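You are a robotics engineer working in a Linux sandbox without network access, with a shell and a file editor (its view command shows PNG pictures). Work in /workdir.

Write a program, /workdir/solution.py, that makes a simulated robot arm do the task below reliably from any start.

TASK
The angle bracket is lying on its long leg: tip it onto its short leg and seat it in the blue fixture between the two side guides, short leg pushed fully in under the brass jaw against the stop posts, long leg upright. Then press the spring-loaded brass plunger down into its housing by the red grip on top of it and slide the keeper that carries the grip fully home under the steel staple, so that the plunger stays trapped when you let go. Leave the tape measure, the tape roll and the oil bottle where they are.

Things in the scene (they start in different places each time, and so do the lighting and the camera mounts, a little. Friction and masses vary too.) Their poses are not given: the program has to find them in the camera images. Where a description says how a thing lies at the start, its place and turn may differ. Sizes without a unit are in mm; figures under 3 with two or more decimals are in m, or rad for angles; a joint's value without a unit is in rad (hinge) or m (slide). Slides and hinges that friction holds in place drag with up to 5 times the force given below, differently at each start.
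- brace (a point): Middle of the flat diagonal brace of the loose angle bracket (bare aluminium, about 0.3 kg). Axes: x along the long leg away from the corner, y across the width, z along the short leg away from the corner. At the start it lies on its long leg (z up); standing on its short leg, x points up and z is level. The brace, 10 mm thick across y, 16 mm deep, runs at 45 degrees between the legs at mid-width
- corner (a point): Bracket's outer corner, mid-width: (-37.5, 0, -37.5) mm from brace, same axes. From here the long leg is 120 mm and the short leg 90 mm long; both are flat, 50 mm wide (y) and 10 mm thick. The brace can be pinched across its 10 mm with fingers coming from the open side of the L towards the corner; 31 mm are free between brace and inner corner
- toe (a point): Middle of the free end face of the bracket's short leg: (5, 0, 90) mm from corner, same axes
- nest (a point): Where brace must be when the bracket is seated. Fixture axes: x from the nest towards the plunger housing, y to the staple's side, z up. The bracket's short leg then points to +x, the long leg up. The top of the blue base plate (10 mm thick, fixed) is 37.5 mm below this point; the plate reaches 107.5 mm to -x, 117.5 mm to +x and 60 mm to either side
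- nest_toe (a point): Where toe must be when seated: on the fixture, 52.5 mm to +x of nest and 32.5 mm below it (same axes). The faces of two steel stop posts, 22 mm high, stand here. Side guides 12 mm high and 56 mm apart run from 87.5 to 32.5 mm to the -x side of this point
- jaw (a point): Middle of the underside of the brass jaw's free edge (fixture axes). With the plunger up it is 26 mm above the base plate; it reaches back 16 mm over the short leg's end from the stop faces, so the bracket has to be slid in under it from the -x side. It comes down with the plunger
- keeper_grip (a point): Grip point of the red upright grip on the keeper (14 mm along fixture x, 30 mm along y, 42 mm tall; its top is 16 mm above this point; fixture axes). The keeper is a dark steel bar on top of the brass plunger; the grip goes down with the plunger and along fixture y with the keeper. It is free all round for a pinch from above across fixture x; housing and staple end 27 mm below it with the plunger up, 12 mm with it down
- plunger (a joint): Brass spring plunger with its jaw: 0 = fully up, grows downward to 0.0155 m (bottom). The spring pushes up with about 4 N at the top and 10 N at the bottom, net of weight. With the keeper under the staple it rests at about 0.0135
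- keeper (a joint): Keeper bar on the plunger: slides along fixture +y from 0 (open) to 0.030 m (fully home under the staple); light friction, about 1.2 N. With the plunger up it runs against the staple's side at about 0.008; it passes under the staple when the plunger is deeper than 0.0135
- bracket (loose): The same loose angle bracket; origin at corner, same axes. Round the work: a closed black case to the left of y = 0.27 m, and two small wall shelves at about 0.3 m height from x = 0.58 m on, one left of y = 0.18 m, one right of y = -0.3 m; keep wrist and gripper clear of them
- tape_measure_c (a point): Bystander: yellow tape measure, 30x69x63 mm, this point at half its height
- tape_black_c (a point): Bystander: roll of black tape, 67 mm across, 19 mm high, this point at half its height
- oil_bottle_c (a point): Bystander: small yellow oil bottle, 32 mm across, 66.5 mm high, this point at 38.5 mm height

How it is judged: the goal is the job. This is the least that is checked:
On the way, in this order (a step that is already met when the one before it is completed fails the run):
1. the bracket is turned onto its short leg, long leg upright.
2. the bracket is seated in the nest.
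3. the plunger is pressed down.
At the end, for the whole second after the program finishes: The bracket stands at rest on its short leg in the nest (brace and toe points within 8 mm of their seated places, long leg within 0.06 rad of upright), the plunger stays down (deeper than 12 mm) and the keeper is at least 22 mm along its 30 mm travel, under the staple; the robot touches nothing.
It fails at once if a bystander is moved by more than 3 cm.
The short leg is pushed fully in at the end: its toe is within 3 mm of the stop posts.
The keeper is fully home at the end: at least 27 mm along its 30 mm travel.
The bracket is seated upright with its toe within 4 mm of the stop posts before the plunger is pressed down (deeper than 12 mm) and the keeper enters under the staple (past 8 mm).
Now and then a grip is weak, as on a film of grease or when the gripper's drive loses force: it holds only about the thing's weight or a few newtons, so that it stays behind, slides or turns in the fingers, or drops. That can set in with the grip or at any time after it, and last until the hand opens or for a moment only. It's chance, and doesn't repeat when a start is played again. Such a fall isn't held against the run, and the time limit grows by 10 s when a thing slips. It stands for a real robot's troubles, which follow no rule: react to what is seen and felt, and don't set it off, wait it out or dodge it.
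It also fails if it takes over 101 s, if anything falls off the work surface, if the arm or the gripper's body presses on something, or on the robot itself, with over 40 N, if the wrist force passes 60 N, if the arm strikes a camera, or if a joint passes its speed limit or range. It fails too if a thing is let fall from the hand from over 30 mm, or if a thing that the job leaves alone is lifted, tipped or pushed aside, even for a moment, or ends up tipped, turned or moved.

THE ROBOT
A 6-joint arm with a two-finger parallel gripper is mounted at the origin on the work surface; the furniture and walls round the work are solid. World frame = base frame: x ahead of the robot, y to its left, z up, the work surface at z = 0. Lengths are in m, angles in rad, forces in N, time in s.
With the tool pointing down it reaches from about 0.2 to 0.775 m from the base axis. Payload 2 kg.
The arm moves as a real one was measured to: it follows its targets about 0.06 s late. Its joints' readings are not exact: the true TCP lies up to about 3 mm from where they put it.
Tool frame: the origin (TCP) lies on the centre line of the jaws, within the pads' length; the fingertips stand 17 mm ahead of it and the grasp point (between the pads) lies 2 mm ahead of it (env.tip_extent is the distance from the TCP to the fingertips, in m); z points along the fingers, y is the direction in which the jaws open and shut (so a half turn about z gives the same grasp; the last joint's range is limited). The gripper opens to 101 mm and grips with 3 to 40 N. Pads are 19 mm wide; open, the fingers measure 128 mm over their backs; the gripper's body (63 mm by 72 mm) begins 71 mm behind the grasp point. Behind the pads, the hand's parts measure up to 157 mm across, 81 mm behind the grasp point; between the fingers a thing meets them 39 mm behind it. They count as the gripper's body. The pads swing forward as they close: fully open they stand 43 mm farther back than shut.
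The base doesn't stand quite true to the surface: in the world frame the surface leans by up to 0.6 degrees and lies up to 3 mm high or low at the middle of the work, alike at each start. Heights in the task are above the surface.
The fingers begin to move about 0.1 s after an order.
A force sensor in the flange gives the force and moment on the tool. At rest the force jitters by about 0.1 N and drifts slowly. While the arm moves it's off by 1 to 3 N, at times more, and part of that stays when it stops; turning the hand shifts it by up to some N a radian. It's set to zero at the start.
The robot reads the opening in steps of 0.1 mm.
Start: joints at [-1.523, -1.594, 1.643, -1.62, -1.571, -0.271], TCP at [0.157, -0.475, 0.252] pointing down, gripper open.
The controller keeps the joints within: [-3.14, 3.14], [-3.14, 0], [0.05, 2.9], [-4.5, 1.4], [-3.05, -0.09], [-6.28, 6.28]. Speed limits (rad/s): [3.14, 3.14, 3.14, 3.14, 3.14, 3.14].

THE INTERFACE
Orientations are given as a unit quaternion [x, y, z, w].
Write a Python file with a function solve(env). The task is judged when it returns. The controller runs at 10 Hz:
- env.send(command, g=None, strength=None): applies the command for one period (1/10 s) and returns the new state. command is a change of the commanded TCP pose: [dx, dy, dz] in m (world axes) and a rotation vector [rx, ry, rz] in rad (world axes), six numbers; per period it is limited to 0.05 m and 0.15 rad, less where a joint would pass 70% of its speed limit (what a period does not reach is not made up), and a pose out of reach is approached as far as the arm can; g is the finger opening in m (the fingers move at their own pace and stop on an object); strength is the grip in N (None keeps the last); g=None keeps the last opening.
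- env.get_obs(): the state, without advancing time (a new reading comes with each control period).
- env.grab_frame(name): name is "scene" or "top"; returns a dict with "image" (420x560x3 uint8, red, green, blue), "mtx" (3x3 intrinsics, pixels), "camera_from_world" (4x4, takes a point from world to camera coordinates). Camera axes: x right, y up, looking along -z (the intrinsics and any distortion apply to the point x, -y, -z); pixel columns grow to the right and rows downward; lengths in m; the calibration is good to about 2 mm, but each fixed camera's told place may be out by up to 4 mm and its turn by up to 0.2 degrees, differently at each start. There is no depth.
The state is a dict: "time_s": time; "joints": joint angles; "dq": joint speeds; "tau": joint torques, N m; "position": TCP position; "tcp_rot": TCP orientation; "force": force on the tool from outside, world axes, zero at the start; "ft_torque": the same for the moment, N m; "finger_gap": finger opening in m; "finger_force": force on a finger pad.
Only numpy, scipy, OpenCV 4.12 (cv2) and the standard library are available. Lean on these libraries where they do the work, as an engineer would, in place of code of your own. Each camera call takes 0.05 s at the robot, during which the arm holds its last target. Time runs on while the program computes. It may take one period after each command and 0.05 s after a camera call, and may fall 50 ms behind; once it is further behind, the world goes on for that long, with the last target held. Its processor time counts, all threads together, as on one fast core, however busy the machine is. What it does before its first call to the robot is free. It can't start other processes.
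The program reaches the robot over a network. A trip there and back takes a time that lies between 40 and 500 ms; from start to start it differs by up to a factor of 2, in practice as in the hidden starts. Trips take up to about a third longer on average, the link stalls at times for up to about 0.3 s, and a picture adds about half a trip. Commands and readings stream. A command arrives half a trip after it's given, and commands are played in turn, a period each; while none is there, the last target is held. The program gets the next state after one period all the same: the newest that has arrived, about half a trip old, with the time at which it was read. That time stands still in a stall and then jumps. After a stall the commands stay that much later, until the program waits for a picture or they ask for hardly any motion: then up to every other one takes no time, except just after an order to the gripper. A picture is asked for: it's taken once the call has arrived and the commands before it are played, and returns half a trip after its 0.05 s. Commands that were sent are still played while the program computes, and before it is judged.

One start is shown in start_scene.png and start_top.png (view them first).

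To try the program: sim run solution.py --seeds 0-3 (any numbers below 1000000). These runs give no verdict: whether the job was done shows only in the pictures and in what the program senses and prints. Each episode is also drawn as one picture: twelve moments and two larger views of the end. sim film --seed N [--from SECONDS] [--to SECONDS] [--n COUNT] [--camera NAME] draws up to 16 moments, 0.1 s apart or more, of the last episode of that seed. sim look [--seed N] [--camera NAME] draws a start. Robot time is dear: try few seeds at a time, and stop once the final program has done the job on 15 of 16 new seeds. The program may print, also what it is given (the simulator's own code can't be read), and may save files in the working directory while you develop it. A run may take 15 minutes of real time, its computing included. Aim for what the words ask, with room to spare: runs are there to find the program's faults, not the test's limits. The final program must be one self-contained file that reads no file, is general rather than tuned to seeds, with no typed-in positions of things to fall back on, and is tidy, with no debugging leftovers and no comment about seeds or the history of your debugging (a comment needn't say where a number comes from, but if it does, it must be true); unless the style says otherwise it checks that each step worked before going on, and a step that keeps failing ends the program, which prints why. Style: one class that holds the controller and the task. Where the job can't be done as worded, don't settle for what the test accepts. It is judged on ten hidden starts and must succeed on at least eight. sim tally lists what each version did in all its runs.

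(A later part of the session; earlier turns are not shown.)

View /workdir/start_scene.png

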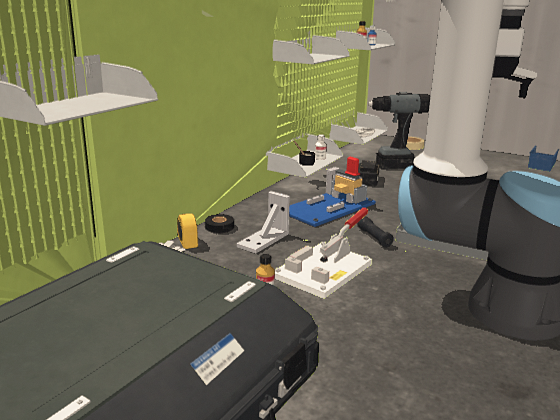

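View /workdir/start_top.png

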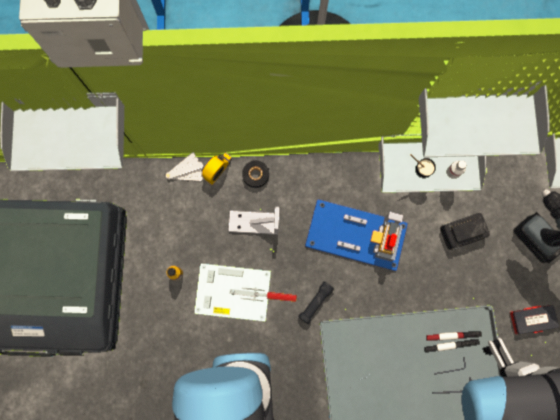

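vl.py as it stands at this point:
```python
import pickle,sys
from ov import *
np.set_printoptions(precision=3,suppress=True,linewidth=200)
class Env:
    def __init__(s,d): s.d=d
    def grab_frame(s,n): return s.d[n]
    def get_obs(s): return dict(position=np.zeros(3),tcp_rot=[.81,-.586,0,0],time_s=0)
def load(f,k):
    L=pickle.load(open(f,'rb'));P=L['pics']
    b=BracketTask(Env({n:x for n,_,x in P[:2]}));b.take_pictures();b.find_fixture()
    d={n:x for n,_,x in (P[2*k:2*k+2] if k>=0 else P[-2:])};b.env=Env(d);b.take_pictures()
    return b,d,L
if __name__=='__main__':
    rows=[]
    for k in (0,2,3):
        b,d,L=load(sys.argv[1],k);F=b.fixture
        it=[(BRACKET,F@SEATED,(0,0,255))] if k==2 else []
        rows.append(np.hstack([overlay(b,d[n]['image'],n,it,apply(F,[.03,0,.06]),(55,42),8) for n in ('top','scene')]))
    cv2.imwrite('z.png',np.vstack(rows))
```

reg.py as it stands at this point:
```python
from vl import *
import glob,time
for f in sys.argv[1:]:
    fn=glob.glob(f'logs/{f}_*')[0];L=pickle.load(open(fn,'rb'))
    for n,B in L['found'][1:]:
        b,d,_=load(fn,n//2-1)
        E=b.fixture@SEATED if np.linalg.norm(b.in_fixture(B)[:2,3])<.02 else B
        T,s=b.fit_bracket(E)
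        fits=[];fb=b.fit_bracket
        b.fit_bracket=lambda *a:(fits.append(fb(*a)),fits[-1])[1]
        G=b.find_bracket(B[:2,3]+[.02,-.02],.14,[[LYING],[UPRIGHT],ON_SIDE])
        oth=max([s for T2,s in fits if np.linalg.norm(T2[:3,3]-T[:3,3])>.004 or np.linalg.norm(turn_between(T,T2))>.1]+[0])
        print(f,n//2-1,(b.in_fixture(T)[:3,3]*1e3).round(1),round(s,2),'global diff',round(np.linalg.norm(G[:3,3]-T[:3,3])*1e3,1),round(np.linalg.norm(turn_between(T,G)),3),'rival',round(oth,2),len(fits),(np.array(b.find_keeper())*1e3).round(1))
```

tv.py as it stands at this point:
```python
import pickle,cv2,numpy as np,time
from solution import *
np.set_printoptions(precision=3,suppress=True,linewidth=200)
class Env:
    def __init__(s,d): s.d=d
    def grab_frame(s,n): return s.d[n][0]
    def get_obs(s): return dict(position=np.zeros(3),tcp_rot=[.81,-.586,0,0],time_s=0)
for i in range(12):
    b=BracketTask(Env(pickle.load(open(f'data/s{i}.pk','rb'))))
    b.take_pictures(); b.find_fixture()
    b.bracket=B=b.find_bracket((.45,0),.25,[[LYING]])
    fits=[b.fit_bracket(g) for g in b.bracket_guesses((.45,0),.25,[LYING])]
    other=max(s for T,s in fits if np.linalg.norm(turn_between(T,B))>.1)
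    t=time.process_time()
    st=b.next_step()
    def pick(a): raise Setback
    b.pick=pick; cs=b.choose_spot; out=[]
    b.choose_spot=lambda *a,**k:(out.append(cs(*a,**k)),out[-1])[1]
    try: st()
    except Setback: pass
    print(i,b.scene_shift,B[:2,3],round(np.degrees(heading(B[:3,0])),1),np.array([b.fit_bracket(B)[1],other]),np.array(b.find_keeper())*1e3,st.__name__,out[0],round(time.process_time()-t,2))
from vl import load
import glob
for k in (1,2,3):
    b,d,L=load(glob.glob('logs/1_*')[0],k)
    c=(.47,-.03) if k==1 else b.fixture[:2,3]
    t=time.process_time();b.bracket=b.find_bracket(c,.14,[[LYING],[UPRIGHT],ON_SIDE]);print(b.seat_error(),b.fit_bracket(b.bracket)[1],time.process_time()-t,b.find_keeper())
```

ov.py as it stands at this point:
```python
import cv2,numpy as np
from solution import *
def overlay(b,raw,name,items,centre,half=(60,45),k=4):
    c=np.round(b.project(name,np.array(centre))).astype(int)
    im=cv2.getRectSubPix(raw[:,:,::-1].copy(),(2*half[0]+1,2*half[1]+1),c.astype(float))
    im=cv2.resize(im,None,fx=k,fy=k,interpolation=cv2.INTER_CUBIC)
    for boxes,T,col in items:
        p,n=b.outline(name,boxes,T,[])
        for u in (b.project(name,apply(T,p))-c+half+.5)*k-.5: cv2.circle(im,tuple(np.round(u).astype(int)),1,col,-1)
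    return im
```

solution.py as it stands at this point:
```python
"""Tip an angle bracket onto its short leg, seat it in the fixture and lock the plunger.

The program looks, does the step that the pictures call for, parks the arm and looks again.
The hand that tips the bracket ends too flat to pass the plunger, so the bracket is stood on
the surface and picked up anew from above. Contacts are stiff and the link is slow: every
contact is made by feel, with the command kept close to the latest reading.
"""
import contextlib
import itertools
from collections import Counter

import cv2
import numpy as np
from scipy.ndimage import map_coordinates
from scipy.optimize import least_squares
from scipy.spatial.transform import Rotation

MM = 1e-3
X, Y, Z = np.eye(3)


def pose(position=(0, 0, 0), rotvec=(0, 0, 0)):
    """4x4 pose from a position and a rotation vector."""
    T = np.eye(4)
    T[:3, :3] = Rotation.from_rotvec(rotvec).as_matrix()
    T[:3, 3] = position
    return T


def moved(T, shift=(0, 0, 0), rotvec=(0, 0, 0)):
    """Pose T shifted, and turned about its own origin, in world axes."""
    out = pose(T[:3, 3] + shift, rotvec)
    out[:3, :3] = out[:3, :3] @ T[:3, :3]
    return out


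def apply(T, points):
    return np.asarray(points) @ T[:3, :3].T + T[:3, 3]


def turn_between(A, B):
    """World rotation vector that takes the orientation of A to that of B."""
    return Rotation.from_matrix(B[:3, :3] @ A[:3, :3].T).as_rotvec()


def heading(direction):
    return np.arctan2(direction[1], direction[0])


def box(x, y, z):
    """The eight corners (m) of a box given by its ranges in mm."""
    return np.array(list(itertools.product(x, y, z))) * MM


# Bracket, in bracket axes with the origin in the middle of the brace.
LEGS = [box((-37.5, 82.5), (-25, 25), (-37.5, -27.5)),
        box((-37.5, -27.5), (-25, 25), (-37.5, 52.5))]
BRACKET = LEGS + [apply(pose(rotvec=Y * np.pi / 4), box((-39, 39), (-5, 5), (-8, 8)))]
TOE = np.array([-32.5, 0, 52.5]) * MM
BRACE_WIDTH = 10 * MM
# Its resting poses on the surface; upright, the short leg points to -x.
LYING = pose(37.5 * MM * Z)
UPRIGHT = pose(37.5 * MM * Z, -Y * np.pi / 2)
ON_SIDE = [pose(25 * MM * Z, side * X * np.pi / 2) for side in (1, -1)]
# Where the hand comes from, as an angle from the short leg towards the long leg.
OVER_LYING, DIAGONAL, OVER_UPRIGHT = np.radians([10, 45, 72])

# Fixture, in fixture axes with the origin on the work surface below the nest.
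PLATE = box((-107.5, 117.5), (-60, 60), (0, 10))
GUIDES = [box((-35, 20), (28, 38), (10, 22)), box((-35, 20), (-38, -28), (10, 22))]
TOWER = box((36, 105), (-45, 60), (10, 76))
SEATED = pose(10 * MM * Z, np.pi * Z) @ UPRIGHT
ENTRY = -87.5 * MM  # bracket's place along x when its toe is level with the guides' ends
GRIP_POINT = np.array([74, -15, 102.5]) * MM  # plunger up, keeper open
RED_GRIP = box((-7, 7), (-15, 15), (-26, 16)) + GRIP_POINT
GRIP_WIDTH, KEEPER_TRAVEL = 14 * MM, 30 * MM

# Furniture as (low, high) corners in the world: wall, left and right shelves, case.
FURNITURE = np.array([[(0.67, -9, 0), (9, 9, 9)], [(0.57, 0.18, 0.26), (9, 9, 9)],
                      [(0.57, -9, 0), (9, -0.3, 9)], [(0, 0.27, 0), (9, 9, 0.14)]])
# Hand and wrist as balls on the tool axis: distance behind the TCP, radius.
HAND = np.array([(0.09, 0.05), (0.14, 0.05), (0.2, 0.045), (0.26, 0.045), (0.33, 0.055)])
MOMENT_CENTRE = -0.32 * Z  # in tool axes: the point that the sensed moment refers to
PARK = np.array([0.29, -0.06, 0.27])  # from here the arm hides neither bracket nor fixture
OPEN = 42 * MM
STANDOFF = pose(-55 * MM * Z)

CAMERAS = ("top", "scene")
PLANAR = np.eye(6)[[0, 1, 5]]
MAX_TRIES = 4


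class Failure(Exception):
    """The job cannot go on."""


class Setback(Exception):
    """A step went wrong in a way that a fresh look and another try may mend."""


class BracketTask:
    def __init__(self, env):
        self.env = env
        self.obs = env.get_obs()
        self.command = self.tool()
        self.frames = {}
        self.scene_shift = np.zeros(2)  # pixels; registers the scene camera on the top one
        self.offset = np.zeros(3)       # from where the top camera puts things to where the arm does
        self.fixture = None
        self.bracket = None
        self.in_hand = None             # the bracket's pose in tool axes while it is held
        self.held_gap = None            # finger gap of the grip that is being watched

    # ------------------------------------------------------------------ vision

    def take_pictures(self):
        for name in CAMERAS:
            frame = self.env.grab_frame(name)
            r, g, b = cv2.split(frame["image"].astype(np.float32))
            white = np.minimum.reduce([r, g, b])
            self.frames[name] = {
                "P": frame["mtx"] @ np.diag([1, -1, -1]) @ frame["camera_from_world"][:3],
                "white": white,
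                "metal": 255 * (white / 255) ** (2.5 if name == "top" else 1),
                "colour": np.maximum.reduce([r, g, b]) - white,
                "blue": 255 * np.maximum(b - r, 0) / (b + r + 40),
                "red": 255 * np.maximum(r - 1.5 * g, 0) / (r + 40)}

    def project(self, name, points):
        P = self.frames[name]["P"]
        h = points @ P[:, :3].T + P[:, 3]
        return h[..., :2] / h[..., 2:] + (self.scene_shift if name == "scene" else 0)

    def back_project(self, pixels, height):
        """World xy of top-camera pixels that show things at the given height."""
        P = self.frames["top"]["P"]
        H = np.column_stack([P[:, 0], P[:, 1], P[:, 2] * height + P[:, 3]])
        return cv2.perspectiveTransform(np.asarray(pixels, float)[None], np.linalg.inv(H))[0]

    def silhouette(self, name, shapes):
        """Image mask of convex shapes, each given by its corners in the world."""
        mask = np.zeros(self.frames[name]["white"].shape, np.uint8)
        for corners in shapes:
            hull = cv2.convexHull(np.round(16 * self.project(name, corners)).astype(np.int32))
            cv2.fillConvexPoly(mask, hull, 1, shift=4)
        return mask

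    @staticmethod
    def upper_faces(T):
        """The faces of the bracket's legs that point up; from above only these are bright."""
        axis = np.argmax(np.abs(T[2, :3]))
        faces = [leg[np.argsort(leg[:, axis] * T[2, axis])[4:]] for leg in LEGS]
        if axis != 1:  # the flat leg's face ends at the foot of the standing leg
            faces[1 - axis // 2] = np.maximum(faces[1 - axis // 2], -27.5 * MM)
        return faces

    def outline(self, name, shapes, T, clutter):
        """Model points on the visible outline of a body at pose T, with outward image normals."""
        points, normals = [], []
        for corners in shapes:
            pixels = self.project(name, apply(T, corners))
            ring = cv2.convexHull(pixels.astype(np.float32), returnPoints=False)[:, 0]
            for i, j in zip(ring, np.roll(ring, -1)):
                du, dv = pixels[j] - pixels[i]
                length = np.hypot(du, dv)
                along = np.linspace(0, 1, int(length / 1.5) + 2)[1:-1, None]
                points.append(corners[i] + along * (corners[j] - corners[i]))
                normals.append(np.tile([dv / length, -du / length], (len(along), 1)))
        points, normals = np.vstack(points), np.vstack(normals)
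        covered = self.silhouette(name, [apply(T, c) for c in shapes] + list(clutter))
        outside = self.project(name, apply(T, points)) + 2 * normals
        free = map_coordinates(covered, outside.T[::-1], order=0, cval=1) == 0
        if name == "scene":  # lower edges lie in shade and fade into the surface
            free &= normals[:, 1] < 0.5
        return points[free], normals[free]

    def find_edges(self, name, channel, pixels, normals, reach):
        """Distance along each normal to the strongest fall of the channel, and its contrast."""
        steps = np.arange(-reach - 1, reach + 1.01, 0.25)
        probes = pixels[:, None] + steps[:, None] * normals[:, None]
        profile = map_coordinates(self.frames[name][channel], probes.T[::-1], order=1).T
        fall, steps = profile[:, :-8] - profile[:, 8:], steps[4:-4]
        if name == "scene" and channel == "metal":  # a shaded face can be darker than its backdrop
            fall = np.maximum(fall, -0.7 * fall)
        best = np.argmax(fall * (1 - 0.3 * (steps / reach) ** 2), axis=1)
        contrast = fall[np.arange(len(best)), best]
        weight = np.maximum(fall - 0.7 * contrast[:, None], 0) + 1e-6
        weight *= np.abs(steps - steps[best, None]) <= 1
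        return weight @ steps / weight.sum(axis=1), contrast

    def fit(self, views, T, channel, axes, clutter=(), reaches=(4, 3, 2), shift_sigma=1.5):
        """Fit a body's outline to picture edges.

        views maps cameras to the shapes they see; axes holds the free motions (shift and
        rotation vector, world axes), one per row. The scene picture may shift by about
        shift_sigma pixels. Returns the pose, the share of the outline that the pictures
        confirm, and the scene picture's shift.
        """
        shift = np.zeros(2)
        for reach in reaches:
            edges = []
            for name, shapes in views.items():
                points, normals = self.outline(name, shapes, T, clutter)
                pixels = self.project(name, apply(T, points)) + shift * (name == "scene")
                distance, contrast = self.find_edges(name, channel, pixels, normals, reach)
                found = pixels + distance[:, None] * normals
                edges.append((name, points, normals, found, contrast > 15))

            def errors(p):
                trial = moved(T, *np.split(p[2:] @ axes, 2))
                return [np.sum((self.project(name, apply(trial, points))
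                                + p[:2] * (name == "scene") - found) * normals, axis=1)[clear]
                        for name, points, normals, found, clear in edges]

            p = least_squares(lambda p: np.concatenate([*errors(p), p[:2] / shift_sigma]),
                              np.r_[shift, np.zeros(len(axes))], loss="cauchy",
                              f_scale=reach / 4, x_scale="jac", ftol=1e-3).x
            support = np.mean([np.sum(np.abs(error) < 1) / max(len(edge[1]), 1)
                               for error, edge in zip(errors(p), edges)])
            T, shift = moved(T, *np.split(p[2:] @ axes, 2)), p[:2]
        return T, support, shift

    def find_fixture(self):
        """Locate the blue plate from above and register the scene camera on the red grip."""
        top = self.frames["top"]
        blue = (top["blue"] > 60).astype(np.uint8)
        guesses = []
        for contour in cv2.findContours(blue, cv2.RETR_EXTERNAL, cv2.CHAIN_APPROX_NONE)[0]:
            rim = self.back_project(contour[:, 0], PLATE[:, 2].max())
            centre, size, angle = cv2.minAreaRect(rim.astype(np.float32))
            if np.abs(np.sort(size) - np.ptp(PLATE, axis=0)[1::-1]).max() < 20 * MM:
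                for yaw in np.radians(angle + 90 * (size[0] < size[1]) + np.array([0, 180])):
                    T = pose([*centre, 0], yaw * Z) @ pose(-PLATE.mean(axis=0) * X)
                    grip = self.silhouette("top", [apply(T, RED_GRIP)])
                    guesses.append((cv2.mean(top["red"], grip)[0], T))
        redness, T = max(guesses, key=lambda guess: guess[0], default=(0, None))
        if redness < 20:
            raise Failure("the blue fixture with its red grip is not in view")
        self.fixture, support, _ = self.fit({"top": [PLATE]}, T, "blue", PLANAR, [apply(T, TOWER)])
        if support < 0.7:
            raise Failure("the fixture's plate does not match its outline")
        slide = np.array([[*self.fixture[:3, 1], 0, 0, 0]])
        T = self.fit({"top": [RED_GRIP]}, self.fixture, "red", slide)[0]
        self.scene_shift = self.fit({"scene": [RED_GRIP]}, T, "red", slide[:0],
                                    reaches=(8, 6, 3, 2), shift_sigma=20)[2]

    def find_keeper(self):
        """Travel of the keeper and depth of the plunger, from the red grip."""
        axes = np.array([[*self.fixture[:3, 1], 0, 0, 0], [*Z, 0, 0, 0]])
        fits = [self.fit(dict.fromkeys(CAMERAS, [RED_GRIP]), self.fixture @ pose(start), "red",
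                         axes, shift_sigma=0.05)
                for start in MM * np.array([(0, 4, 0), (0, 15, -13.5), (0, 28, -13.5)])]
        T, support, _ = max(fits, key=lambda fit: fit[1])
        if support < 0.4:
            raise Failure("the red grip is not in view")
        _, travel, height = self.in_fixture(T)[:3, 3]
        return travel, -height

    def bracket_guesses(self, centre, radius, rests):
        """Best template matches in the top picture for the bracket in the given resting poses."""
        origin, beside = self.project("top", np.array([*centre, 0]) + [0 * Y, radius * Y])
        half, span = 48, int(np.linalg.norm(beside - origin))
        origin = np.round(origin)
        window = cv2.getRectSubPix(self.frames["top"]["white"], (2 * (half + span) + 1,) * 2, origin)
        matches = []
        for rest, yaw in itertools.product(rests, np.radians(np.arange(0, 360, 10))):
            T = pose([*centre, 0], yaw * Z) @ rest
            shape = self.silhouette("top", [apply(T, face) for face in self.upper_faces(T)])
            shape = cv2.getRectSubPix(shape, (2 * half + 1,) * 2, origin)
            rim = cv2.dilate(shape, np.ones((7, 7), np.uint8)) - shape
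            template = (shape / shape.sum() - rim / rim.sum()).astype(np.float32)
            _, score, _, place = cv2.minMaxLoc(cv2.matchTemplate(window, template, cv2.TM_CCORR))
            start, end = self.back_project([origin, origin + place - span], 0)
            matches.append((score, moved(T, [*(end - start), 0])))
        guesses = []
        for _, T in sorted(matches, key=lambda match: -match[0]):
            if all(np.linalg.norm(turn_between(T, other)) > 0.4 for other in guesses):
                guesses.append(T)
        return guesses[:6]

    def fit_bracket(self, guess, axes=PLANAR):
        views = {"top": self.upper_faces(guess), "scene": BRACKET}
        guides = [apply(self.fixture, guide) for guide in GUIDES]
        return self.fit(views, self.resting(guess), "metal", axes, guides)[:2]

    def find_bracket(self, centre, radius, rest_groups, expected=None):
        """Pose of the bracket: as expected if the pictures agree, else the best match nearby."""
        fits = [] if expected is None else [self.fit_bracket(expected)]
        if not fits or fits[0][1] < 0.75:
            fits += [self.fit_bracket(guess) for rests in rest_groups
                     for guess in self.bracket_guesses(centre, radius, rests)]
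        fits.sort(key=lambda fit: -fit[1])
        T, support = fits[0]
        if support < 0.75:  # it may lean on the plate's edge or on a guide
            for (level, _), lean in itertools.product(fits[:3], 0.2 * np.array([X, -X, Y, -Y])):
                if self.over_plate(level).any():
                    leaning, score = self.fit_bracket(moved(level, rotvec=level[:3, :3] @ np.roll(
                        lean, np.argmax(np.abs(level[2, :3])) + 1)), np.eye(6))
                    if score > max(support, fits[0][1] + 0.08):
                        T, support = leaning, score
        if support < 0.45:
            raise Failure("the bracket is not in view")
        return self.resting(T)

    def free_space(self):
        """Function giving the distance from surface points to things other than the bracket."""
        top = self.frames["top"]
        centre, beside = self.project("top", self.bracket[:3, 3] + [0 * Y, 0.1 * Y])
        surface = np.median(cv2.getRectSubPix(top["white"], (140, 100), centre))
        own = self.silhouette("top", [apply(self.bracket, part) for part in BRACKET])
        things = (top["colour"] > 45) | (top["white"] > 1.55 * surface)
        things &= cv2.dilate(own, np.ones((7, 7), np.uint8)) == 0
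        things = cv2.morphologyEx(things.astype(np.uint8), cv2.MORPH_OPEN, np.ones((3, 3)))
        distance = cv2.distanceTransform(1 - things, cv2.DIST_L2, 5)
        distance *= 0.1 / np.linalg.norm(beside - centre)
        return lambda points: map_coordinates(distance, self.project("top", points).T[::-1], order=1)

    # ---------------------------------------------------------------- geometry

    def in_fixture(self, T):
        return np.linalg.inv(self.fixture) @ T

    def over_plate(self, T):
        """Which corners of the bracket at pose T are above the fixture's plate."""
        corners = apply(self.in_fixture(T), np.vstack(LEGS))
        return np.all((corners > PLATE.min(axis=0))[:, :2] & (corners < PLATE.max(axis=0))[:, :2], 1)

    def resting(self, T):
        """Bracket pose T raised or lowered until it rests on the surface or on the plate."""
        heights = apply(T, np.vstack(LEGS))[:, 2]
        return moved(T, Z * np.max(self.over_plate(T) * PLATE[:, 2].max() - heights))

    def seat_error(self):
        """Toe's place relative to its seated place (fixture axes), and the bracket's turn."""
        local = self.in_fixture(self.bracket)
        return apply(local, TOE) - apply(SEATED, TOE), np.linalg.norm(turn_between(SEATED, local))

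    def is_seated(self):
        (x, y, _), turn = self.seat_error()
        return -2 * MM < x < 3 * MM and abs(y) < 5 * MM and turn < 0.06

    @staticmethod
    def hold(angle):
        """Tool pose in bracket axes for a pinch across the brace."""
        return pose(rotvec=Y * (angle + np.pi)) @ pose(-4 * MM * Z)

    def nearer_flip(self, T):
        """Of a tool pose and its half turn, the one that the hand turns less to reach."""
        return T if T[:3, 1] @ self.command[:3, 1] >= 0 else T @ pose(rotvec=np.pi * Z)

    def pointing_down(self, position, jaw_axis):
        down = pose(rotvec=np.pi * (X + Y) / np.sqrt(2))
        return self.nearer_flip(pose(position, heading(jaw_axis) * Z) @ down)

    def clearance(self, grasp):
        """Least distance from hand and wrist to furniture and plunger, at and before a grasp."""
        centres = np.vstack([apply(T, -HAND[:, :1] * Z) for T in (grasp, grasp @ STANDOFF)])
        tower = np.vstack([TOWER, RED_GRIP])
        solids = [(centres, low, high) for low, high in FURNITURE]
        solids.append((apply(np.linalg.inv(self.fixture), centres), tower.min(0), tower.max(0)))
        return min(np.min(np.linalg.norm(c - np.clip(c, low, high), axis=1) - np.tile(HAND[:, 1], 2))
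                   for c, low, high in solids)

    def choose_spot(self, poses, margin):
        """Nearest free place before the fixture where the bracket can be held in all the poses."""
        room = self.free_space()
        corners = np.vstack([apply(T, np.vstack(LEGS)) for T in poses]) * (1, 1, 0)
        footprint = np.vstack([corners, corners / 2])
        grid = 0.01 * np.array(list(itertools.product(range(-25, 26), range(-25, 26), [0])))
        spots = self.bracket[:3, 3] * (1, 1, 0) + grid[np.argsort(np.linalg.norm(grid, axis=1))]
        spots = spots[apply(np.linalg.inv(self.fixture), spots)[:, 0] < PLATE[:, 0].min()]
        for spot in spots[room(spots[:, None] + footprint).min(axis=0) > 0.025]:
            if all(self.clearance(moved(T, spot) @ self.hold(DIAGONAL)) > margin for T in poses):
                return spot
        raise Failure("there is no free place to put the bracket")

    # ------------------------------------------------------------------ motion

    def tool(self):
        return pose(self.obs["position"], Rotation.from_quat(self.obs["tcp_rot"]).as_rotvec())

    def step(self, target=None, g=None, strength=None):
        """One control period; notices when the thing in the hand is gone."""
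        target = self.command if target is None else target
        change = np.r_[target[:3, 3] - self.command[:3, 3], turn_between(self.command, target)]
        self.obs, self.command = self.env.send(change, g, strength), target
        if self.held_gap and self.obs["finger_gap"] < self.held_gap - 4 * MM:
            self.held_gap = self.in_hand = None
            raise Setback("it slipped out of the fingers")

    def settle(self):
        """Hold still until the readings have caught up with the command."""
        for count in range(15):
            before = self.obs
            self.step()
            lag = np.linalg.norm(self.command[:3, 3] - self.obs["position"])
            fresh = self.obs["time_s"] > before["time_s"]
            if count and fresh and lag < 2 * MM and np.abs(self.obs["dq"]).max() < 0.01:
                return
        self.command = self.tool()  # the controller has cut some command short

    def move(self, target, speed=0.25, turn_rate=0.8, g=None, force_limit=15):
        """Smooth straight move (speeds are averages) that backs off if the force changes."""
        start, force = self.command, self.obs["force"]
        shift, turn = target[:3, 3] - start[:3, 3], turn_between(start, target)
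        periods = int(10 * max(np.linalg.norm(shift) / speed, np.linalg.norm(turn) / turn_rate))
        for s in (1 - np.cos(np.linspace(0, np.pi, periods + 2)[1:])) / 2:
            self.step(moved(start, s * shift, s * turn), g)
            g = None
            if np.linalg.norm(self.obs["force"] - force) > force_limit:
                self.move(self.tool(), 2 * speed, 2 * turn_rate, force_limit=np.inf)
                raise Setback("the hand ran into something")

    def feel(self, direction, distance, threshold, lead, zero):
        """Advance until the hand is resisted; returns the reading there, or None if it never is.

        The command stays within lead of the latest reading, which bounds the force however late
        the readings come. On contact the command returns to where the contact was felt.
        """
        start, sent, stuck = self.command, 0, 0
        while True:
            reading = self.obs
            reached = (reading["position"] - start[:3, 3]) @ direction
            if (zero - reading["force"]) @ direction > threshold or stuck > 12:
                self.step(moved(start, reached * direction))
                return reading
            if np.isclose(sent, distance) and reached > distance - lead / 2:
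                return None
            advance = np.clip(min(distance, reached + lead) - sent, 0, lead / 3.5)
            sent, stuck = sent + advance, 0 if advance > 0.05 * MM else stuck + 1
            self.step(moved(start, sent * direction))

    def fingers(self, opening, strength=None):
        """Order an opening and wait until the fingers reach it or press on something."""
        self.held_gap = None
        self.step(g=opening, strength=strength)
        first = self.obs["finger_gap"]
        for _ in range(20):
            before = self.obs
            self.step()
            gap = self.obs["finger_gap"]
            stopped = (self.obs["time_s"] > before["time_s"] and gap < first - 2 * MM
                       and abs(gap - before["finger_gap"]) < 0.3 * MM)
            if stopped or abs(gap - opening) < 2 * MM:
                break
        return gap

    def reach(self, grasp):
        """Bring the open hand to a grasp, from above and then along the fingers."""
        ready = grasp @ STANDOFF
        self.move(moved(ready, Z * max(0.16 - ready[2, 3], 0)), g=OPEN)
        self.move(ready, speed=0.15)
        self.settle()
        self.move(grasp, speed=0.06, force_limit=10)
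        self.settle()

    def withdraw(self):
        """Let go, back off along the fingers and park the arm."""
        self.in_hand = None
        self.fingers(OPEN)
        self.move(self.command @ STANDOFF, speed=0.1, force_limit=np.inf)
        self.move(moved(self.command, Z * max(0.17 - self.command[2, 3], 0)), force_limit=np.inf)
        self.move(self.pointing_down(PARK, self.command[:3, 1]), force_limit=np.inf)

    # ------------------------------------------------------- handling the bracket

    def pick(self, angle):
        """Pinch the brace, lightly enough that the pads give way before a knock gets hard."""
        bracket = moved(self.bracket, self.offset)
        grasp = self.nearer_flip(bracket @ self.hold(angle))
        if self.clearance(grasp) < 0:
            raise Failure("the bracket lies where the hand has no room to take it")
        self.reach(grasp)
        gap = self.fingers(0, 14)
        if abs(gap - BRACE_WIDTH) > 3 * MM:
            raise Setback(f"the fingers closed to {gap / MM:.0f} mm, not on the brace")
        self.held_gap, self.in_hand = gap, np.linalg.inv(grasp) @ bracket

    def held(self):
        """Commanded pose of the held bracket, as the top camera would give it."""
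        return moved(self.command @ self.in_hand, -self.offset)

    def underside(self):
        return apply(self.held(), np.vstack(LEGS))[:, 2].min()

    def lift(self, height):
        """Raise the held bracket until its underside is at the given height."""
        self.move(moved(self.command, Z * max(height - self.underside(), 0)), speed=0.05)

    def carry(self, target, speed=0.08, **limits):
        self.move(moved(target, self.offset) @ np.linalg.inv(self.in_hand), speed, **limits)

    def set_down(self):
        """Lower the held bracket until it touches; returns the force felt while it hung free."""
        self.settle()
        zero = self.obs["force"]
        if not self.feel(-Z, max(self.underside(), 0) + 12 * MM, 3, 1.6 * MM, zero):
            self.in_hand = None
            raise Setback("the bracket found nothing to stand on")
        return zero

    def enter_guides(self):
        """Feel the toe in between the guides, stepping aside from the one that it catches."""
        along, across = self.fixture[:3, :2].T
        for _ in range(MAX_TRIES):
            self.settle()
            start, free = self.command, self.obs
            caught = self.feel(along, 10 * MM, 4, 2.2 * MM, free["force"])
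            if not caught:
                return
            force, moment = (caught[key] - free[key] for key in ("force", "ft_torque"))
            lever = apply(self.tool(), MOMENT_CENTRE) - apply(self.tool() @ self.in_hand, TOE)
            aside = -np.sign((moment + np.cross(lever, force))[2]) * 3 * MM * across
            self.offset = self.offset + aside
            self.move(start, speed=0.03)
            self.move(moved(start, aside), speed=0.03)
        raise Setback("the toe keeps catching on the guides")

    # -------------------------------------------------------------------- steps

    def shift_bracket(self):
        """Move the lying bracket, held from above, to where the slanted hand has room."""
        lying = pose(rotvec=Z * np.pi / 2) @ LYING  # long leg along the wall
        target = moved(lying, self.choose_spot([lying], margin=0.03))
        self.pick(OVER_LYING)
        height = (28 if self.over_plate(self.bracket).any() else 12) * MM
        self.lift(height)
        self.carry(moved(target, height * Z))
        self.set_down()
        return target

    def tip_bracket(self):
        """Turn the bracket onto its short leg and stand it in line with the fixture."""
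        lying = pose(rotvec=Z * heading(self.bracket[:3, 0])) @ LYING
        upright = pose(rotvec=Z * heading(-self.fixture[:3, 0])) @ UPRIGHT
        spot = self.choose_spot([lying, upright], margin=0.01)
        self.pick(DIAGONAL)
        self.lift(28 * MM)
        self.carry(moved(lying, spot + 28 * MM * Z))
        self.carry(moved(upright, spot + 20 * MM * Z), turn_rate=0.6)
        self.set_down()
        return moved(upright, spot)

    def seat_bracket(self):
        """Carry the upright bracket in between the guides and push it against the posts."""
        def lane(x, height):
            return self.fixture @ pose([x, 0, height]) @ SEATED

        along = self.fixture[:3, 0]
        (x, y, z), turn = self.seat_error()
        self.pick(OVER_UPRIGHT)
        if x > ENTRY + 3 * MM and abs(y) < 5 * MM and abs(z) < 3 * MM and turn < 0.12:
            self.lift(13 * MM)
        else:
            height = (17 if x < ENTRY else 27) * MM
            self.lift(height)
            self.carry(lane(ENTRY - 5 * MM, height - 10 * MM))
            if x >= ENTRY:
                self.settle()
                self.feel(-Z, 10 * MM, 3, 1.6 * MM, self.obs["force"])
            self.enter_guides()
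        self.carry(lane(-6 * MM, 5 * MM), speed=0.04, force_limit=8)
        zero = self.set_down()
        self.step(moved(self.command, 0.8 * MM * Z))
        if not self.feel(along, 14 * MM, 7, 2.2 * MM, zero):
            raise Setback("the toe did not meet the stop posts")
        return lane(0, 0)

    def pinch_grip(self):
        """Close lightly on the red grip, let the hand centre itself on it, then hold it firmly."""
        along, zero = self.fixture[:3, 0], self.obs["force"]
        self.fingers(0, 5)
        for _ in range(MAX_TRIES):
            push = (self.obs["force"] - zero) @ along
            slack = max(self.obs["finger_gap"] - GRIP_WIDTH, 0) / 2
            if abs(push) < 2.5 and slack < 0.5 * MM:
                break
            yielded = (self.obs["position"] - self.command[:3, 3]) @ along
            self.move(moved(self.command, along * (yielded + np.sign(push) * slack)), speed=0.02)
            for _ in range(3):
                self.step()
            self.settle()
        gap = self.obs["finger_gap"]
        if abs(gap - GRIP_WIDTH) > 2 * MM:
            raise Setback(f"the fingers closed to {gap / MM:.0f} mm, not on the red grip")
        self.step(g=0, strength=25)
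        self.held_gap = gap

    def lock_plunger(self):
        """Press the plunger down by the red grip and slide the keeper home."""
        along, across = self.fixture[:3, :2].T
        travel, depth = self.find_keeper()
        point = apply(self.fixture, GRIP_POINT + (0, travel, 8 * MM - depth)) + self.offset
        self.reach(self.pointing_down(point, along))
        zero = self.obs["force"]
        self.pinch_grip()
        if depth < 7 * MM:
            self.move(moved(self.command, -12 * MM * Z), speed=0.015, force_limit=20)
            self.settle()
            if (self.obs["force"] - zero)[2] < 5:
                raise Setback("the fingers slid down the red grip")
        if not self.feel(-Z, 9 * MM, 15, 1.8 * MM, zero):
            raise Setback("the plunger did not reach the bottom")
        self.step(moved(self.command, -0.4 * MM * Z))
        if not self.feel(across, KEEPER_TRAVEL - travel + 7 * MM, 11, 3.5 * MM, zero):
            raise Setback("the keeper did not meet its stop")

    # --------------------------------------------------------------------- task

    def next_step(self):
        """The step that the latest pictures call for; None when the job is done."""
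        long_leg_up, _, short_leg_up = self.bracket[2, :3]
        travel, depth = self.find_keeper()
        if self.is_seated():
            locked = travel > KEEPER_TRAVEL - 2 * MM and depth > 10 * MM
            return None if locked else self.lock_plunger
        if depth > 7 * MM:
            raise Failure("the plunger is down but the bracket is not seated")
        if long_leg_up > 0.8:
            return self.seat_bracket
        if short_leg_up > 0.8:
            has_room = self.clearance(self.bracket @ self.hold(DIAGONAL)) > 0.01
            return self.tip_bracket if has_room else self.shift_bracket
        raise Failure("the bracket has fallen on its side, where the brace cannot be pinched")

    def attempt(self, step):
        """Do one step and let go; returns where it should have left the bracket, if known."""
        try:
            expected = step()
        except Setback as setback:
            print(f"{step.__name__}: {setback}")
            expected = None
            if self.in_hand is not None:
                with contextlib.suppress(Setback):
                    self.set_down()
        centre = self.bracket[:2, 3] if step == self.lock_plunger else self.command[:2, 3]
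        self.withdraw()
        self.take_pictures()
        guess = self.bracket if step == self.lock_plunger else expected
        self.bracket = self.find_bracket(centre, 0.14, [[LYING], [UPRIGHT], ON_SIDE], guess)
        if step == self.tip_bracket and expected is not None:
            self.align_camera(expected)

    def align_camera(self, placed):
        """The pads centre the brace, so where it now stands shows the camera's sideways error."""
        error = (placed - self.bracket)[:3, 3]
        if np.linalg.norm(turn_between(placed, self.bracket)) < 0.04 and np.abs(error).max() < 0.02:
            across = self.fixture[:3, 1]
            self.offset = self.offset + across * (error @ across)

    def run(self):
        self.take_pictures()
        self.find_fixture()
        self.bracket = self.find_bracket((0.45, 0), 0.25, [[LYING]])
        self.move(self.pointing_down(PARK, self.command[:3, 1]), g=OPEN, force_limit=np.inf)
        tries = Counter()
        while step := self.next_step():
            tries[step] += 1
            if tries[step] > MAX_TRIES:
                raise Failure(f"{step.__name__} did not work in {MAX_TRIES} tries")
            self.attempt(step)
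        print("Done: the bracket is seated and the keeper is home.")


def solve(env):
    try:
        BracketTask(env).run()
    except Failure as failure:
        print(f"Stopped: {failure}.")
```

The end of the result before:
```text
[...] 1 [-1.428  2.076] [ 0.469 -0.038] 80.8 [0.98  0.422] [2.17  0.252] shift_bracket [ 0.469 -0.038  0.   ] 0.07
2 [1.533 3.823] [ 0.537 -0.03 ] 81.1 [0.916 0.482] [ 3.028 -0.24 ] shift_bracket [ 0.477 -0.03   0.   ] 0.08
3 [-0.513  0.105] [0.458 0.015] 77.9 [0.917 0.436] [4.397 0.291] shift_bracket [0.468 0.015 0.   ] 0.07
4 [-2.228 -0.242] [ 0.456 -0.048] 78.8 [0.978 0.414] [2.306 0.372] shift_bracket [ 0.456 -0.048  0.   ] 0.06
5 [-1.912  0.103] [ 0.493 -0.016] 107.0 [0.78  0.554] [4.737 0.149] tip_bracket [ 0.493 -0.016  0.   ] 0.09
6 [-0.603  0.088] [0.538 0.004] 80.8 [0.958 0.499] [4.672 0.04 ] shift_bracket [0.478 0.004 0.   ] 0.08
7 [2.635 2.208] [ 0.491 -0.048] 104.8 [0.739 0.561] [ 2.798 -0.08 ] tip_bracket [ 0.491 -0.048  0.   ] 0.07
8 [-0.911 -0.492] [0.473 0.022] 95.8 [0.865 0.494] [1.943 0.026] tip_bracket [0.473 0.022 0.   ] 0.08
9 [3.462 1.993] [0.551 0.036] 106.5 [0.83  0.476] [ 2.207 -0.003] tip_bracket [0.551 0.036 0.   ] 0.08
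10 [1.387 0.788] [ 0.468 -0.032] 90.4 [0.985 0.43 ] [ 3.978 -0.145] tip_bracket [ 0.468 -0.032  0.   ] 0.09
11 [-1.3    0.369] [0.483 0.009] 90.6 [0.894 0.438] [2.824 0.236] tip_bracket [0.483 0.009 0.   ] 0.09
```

```bash
cd /workdir; cat > v1.py <<'E'
from vl import *
import glob
b,d,L=load(glob.glob('logs/6_*')[0],3);F=b.fixture
rows=[]
for B in (F@SEATED,b.fit_bracket(F@SEATED)[0]):
    rows.append(np.hstack([overlay(b,d[n]['image'],n,[(BRACKET if n=='scene' else b.upper_faces(B),B,(0,0,255))],F[:3,3]+[0,0,.06],(48,42),10) for n in ('top','scene')]))
cv2.imwrite('z.png',np.vstack(rows))
E
python3 v1.py
```

View /workdir/z.png

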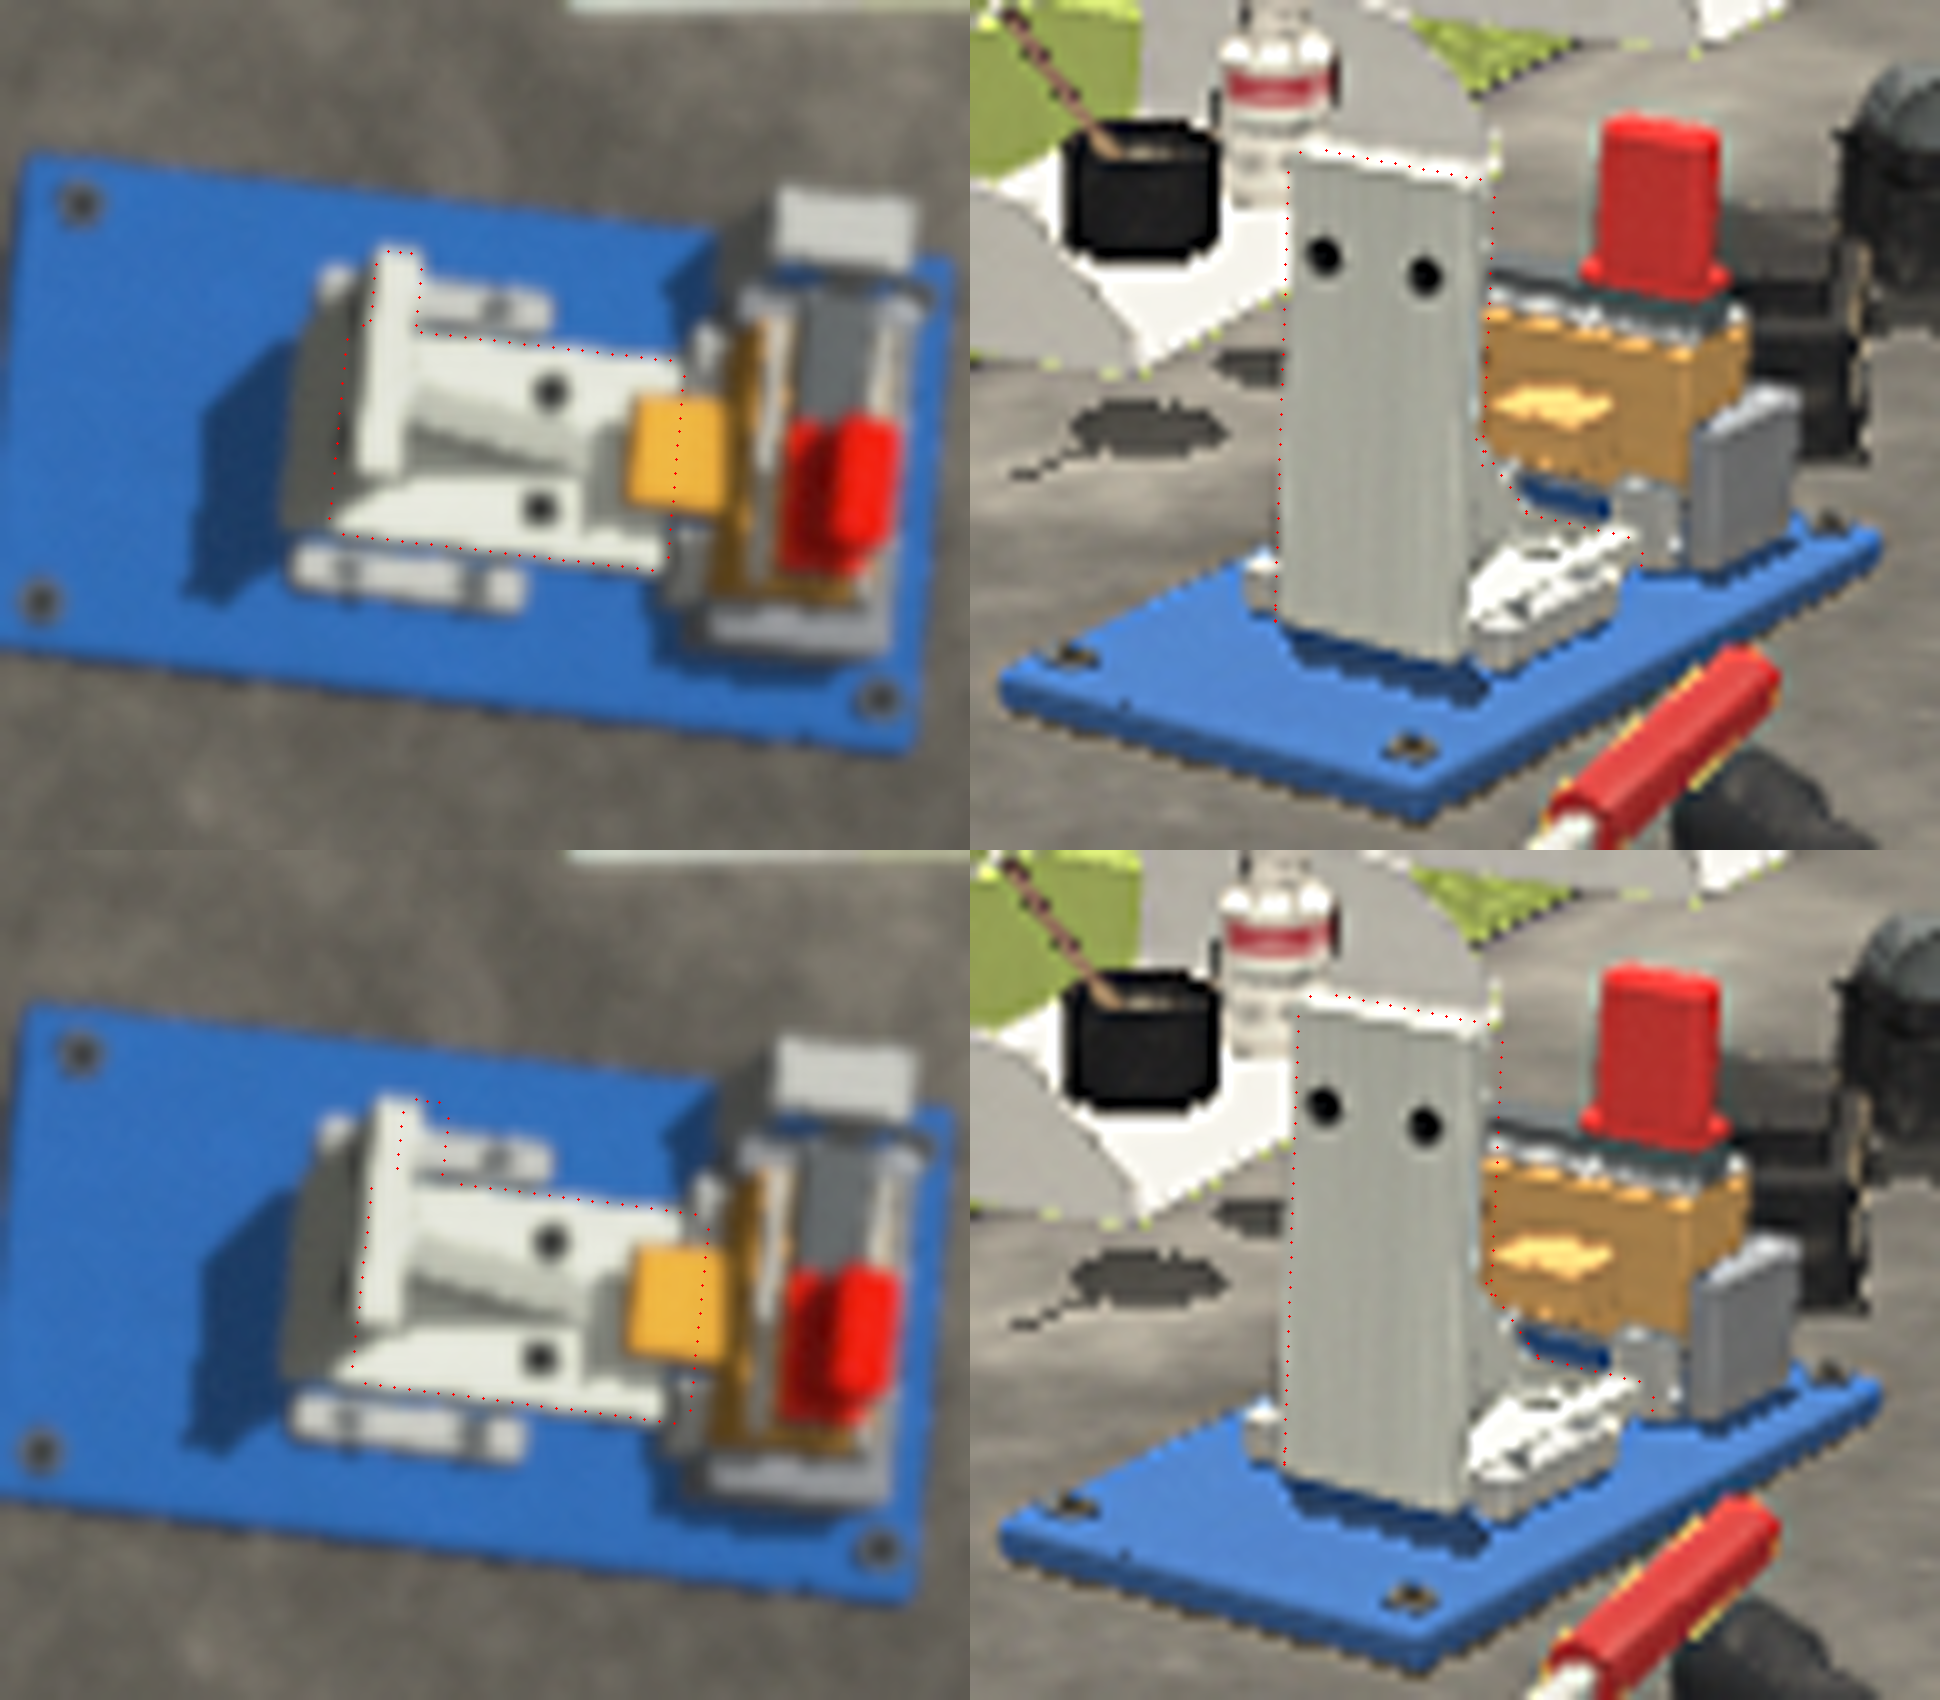

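```bash
cd /workdir; python3 - <<'E'
s=open('solution.py').read()
def rep(a,b):
    global s
    assert s.count(a)==1,(a,s.count(a))
    s=s.replace(a,b)
a=s.index("    @staticmethod\n    def upper_faces");b=s.index("    def find_edges")
s=s[:a]+'''    @staticmethod
    def upper_faces(T):
        """The faces of the bracket's legs that point up, each with the parts that may hide it.

        From above only these faces are bright.
        """
        axis = np.argmax(np.abs(T[2, :3]))
        faces = [leg[np.argsort(leg[:, axis] * T[2, axis])[4:]] for leg in LEGS]
        if axis == 1:
            return [(face, faces) for face in faces]
        standing = axis // 2
        flat = np.maximum(faces[1 - standing], -27.5 * MM)  # ends at the standing leg's foot
        return [(flat, [LEGS[standing]]), (faces[standing], [])]

    def outline(self, name, shapes, T, clutter):
        """Model points on the visible outline of a body at pose T, with outward image normals.

        shapes holds pairs of a convex shape and the shapes that may hide its outline, in body
        axes; clutter holds more of the latter, in world axes.
        """
        seen = []
        for corners, blockers in shapes:
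            covered = self.silhouette(name, [apply(T, other) for other in blockers] + list(clutter))
            pixels = self.project(name, apply(T, corners))
            ring = cv2.convexHull(pixels.astype(np.float32), returnPoints=False)[:, 0]
            for i, j in zip(ring, np.roll(ring, -1)):
                du, dv = pixels[j] - pixels[i]
                length = np.hypot(du, dv)
                normal = np.array([dv, -du]) / length
                if name == "scene" and normal[1] > 0.5:
                    continue  # lower edges lie in shade and fade into the surface
                along = np.linspace(0, 1, int(length / 1.5) + 2)[1:-1, None]
                outside = pixels[i] + along * (du, dv) + 2 * normal
                free = map_coordinates(covered, outside.T[::-1], order=0, cval=1) == 0
                points = corners[i] + along[free] * (corners[j] - corners[i])
                seen.append(np.hstack([points, np.tile(normal, (len(points), 1))]))
        return np.hsplit(np.vstack(seen), [3])

'''+s[b:]
rep('''self.fit({"top": [PLATE]}, T, "blue", PLANAR, [apply(T, TOWER)])''','''self.fit({"top": [(PLATE, [TOWER])]}, T, "blue", PLANAR)''')
s=s.replace("[RED_GRIP]}","[(RED_GRIP, [])]}")
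rep('''        fits = [self.fit(dict.fromkeys(CAMERAS, [RED_GRIP]), self.fixture @ pose(start), "red",
                         axes, shift_sigma=0.05)
''','''        views = dict.fromkeys(CAMERAS, [(RED_GRIP, [])])
        fits = [self.fit(views, self.fixture @ pose(start), "red", axes, shift_sigma=0.05)
''')
rep("for face in self.upper_faces(T)]","for face, _ in self.upper_faces(T)]")
rep('"scene": BRACKET}','"scene": [(part, BRACKET) for part in BRACKET]}')
rep('''        tower = np.vstack([TOWER, RED_GRIP])
        solids = [(centres, low, high) for low, high in FURNITURE]
        solids.append((apply(np.linalg.inv(self.fixture), centres), tower.min(0), tower.max(0)))
''','''        local = apply(np.linalg.inv(self.fixture), centres)
        solids = [(centres, low, high) for low, high in FURNITURE]
        solids += [(local, part.min(axis=0), part.max(axis=0)) for part in (TOWER, RED_GRIP)]
''')
rep("[(0.09, 0.05), (0.14, 0.05),","[(0.1, 0.036), (0.15, 0.04),")
rep("if self.clearance(grasp) < 0:","if self.clearance(grasp) < -5 * MM:")
a=s.index("    def pick(");b=s.index("    def carry(")
s=s[:a]+'''    def pick(self, angle, height):
        """Pinch the brace and raise the bracket's underside to a height above the surface.

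        The grip is light, so that the pads give way before a knock gets hard.
        """
        bracket = moved(self.bracket, self.offset)
        grasp = self.nearer_flip(bracket @ self.hold(angle))
        if self.clearance(grasp) < -5 * MM:
            raise Failure("the bracket lies where the hand has no room to take it")
        self.reach(grasp)
        empty = self.obs["force"]
        gap = self.fingers(0, 14)
        if abs(gap - BRACE_WIDTH) > 3 * MM:
            raise Setback(f"the fingers closed to {gap / MM:.0f} mm, not on the brace")
        self.held_gap, self.in_hand = gap, np.linalg.inv(grasp) @ bracket
        self.move(moved(self.command, Z * (height - self.underside())), speed=0.05)
        self.settle()
        if (empty - self.obs["force"])[2] < 1.3:
            self.in_hand = None
            raise Setback("the bracket's weight is not in the hand")

    def underside(self):
        """Commanded height of the held bracket's lowest corner."""
        return apply(self.command @ self.in_hand, np.vstack(LEGS))[:, 2].min()

'''+s[b:]
rep('''        self.pick(OVER_LYING)
        height = (28 if self.over_plate(self.bracket).any() else 12) * MM
        self.lift(height)
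''','''        height = (27 if self.over_plate(self.bracket).any() else 12) * MM
        self.pick(OVER_LYING, height)
''')
rep('''        self.pick(DIAGONAL)
        self.lift(28 * MM)
        self.carry(moved(lying, spot + 28 * MM * Z))''','''        self.pick(DIAGONAL, 27 * MM)
        self.carry(moved(lying, spot + 27 * MM * Z))''')
rep('''        self.pick(OVER_UPRIGHT)
''','')
rep("self.lift(13 * MM)","self.pick(OVER_UPRIGHT, 15 * MM)")
rep("self.lift(height)","self.pick(OVER_UPRIGHT, height)")
rep('''        if not self.feel(across, KEEPER_TRAVEL - travel + 7 * MM, 11, 3.5 * MM, zero):
''','''        if self.feel(across, max(KEEPER_TRAVEL - travel - 3 * MM, 0), 10, 3.5 * MM, zero):
            raise Setback("the keeper stopped short")
        if not self.feel(across, 10 * MM, 10, 2.2 * MM, zero):
''')
open('solution.py','w').write(s)
s=open('ov.py').read().replace("b.outline(name,boxes,T,[])","b.outline(name,[x if isinstance(x,tuple) else (x,boxes) for x in boxes],T,[])");open('ov.py','w').write(s)
E
sed -i 's/def pick(a)/def pick(a,h)/' tv.py; python3 reg.py 1 4 5 6 7 8 9 10; python3 tv.py | head -12
```

```text
1 1 [-216.3  -93.4   37.5] 0.98 global diff 0.0 0.0 rival 0.65 18 [ 3.9 -0.2]
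1 2 [ 0.7 -0.1 47.5] 0.87 global diff 0.0 0.0 rival 0.62 18 [ 3.9 -0.2]
4 1 [-281.8 -130.7   37.5] 0.87 global diff 0.0 0.0 rival 0.69 18 [4.8 0.1]
4 2 [-279.9 -130.8   37.5] 0.98 global diff 0.0 0.0 rival 0.69 18 [4.8 0.1]
4 3 [-0.7  1.2 47.5] 0.88 global diff 0.0 0.0 rival 0.65 18 [4.7 0.1]
4 4 [-0.9  1.2 47.5] 0.85 global diff 0.0 0.0 rival 0.65 18 [29.2 14.1]
5 1 [-304.2 -120.    37.5] 1.0 global diff 0.0 0.0 rival 0.7 18 [ 3.7 -0. ]
5 2 [-0.6 -0.5 47.5] 0.84 global diff 0.0 0.0 rival 0.61 18 [3.8 0. ]
5 3 [-0.5 -0.6 47.5] 0.86 global diff 0.0 0.0 rival 0.56 18 [30.8 13.4]
6 1 [-253.6  -31.6   37.5] 0.95 global diff 0.0 0.0 rival 0.49 18 [2.  0.3]
6 2 [-257.4  -36.8   37.5] 0.96 global diff 0.0 0.0 rival 0.64 18 [2.2 0.4]
6 3 [-0.5  0.9 47.5] 0.82 global diff 0.0 0.001 rival 0.55 18 [2.  0.3]
7 1 [-240.1 -122.1   37.5] 0.86 global diff 0.0 0.0 rival 0.69 18 [ 3.  -0.2]
7 2 [-241.6 -121.6   37.5] 0.99 global diff 0.0 0.0 rival 0.72 18 [ 3.  -0.2]
7 3 [-0.2  0.1 47.5] 0.83 global diff 0.0 0.001 rival 0.65 18 [ 3.  -0.2]
7 4 [-0.2  0.1 47.5] 0.82 global diff 0.0 0.0 rival 0.71 18 [30.5 13.2]
8 1 [-300.9 -115.1   37.5] 0.86 global diff 0.0 0.0 rival 0.7 18 [4.4 0.3]
8 2 [-296.5 -115.9   37.5] 0.78 global diff 0.0 0.0 rival 0.53 18 [4.4 0.3]
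8 3 [-1.1  1.  47.5] 0.77 global diff 0.0 0.0 rival 0.56 18 [4.4 0.3]
8 4 [-1.   1.  47.5] 0.76 global diff 0.0 0.0 rival 0.54 18 [31.  13.7]
9 1 [-214.7   -2.1   37.5] 0.83 global diff 0.0 0.0 rival 0.6 18 [4.7 0.2]
9 2 [-0.8  0.1 47.5] 0.8 global diff 0.0 0.0 rival 0.57 18 [4.7 0.2]
9 3 [-0.9 -0.1 47.5] 0.8 global diff 0.0 0.0 rival 0.55 18 [31.2 13.4]
10 1 [-219.   -83.5   37.5] 0.92 global diff 0.0 0.0 rival 0.77 18 [2.3 0.4]
10 2 [-200.4  -87.7   37.5] 0.96 global diff 0.0 0.0 rival 0.81 18 [2.2 0.4]
10 3 [-202.4  -83.6   37.5] 0.89 global diff 0.0 0.0 rival 0.77 18 [2.3 0.4]
10 4 [-202.1  -90.5   37.5] 0.97 global diff 0.0 0.0 rival 0.65 18 [2.3 0.4]
10 5 [-0.5 -0.4 47.5] 0.8 global diff 0.0 0.001 rival 0.58 18 [2.2 0.4]
10 6 [-0.5 -0.5 47.5] 0.8 global diff 0.0 0.0 rival 0.57 18 [31.3 13.6]
0 [3.842 2.129] [0.5   0.036] 107.2 [0.872 0.514] [3.751 0.003] tip_bracket [0.5   0.036 0.   ] 0.08
1 [-1.483  2.096] [ 0.469 -0.038] 80.8 [0.98 0.42] [2.171 0.36 ] shift_bracket [ 0.469 -0.038  0.   ] 0.07
2 [1.533 3.823] [ 0.537 -0.031] 81.1 [0.901 0.458] [ 3.028 -0.24 ] shift_bracket [ 0.477 -0.031  0.   ] 0.08
3 [-0.513  0.105] [0.458 0.014] 77.9 [0.897 0.438] [4.397 0.291] shift_bracket [0.468 0.014 0.   ] 0.08
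4 [-2.228 -0.242] [ 0.456 -0.049] 78.9 [0.98 0.46] [2.306 0.372] shift_bracket [ 0.456 -0.049  0.   ] 0.06
5 [-1.912  0.103] [ 0.493 -0.016] 107.1 [0.782 0.527] [4.737 0.149] tip_bracket [ 0.493 -0.016  0.   ] 0.09
6 [-0.603  0.088] [0.539 0.004] 81.0 [0.969 0.52 ] [4.655 0.04 ] shift_bracket [0.479 0.004 0.   ] 0.09
7 [2.635 2.208] [ 0.491 -0.048] 104.9 [0.739 0.513] [ 2.798 -0.08 ] tip_bracket [ 0.491 -0.048  0.   ] 0.07
8 [-0.936 -0.484] [0.473 0.022] 95.8 [0.855 0.458] [1.941 0.104] tip_bracket [0.473 0.022 0.   ] 0.08
9 [3.462 1.993] [0.551 0.036] 106.5 [0.826 0.453] [ 2.207 -0.003] tip_bracket [0.551 0.036 0.   ] 0.08
10 [1.387 0.788] [ 0.468 -0.033] 90.5 [0.995 0.437] [ 3.978 -0.145] tip_bracket [ 0.468 -0.033  0.   ] 0.09
11 [-1.336  0.382] [0.483 0.009] 90.6 [0.87  0.472] [2.85  0.371] tip_bracket [0.483 0.009 0.   ] 0.09
```

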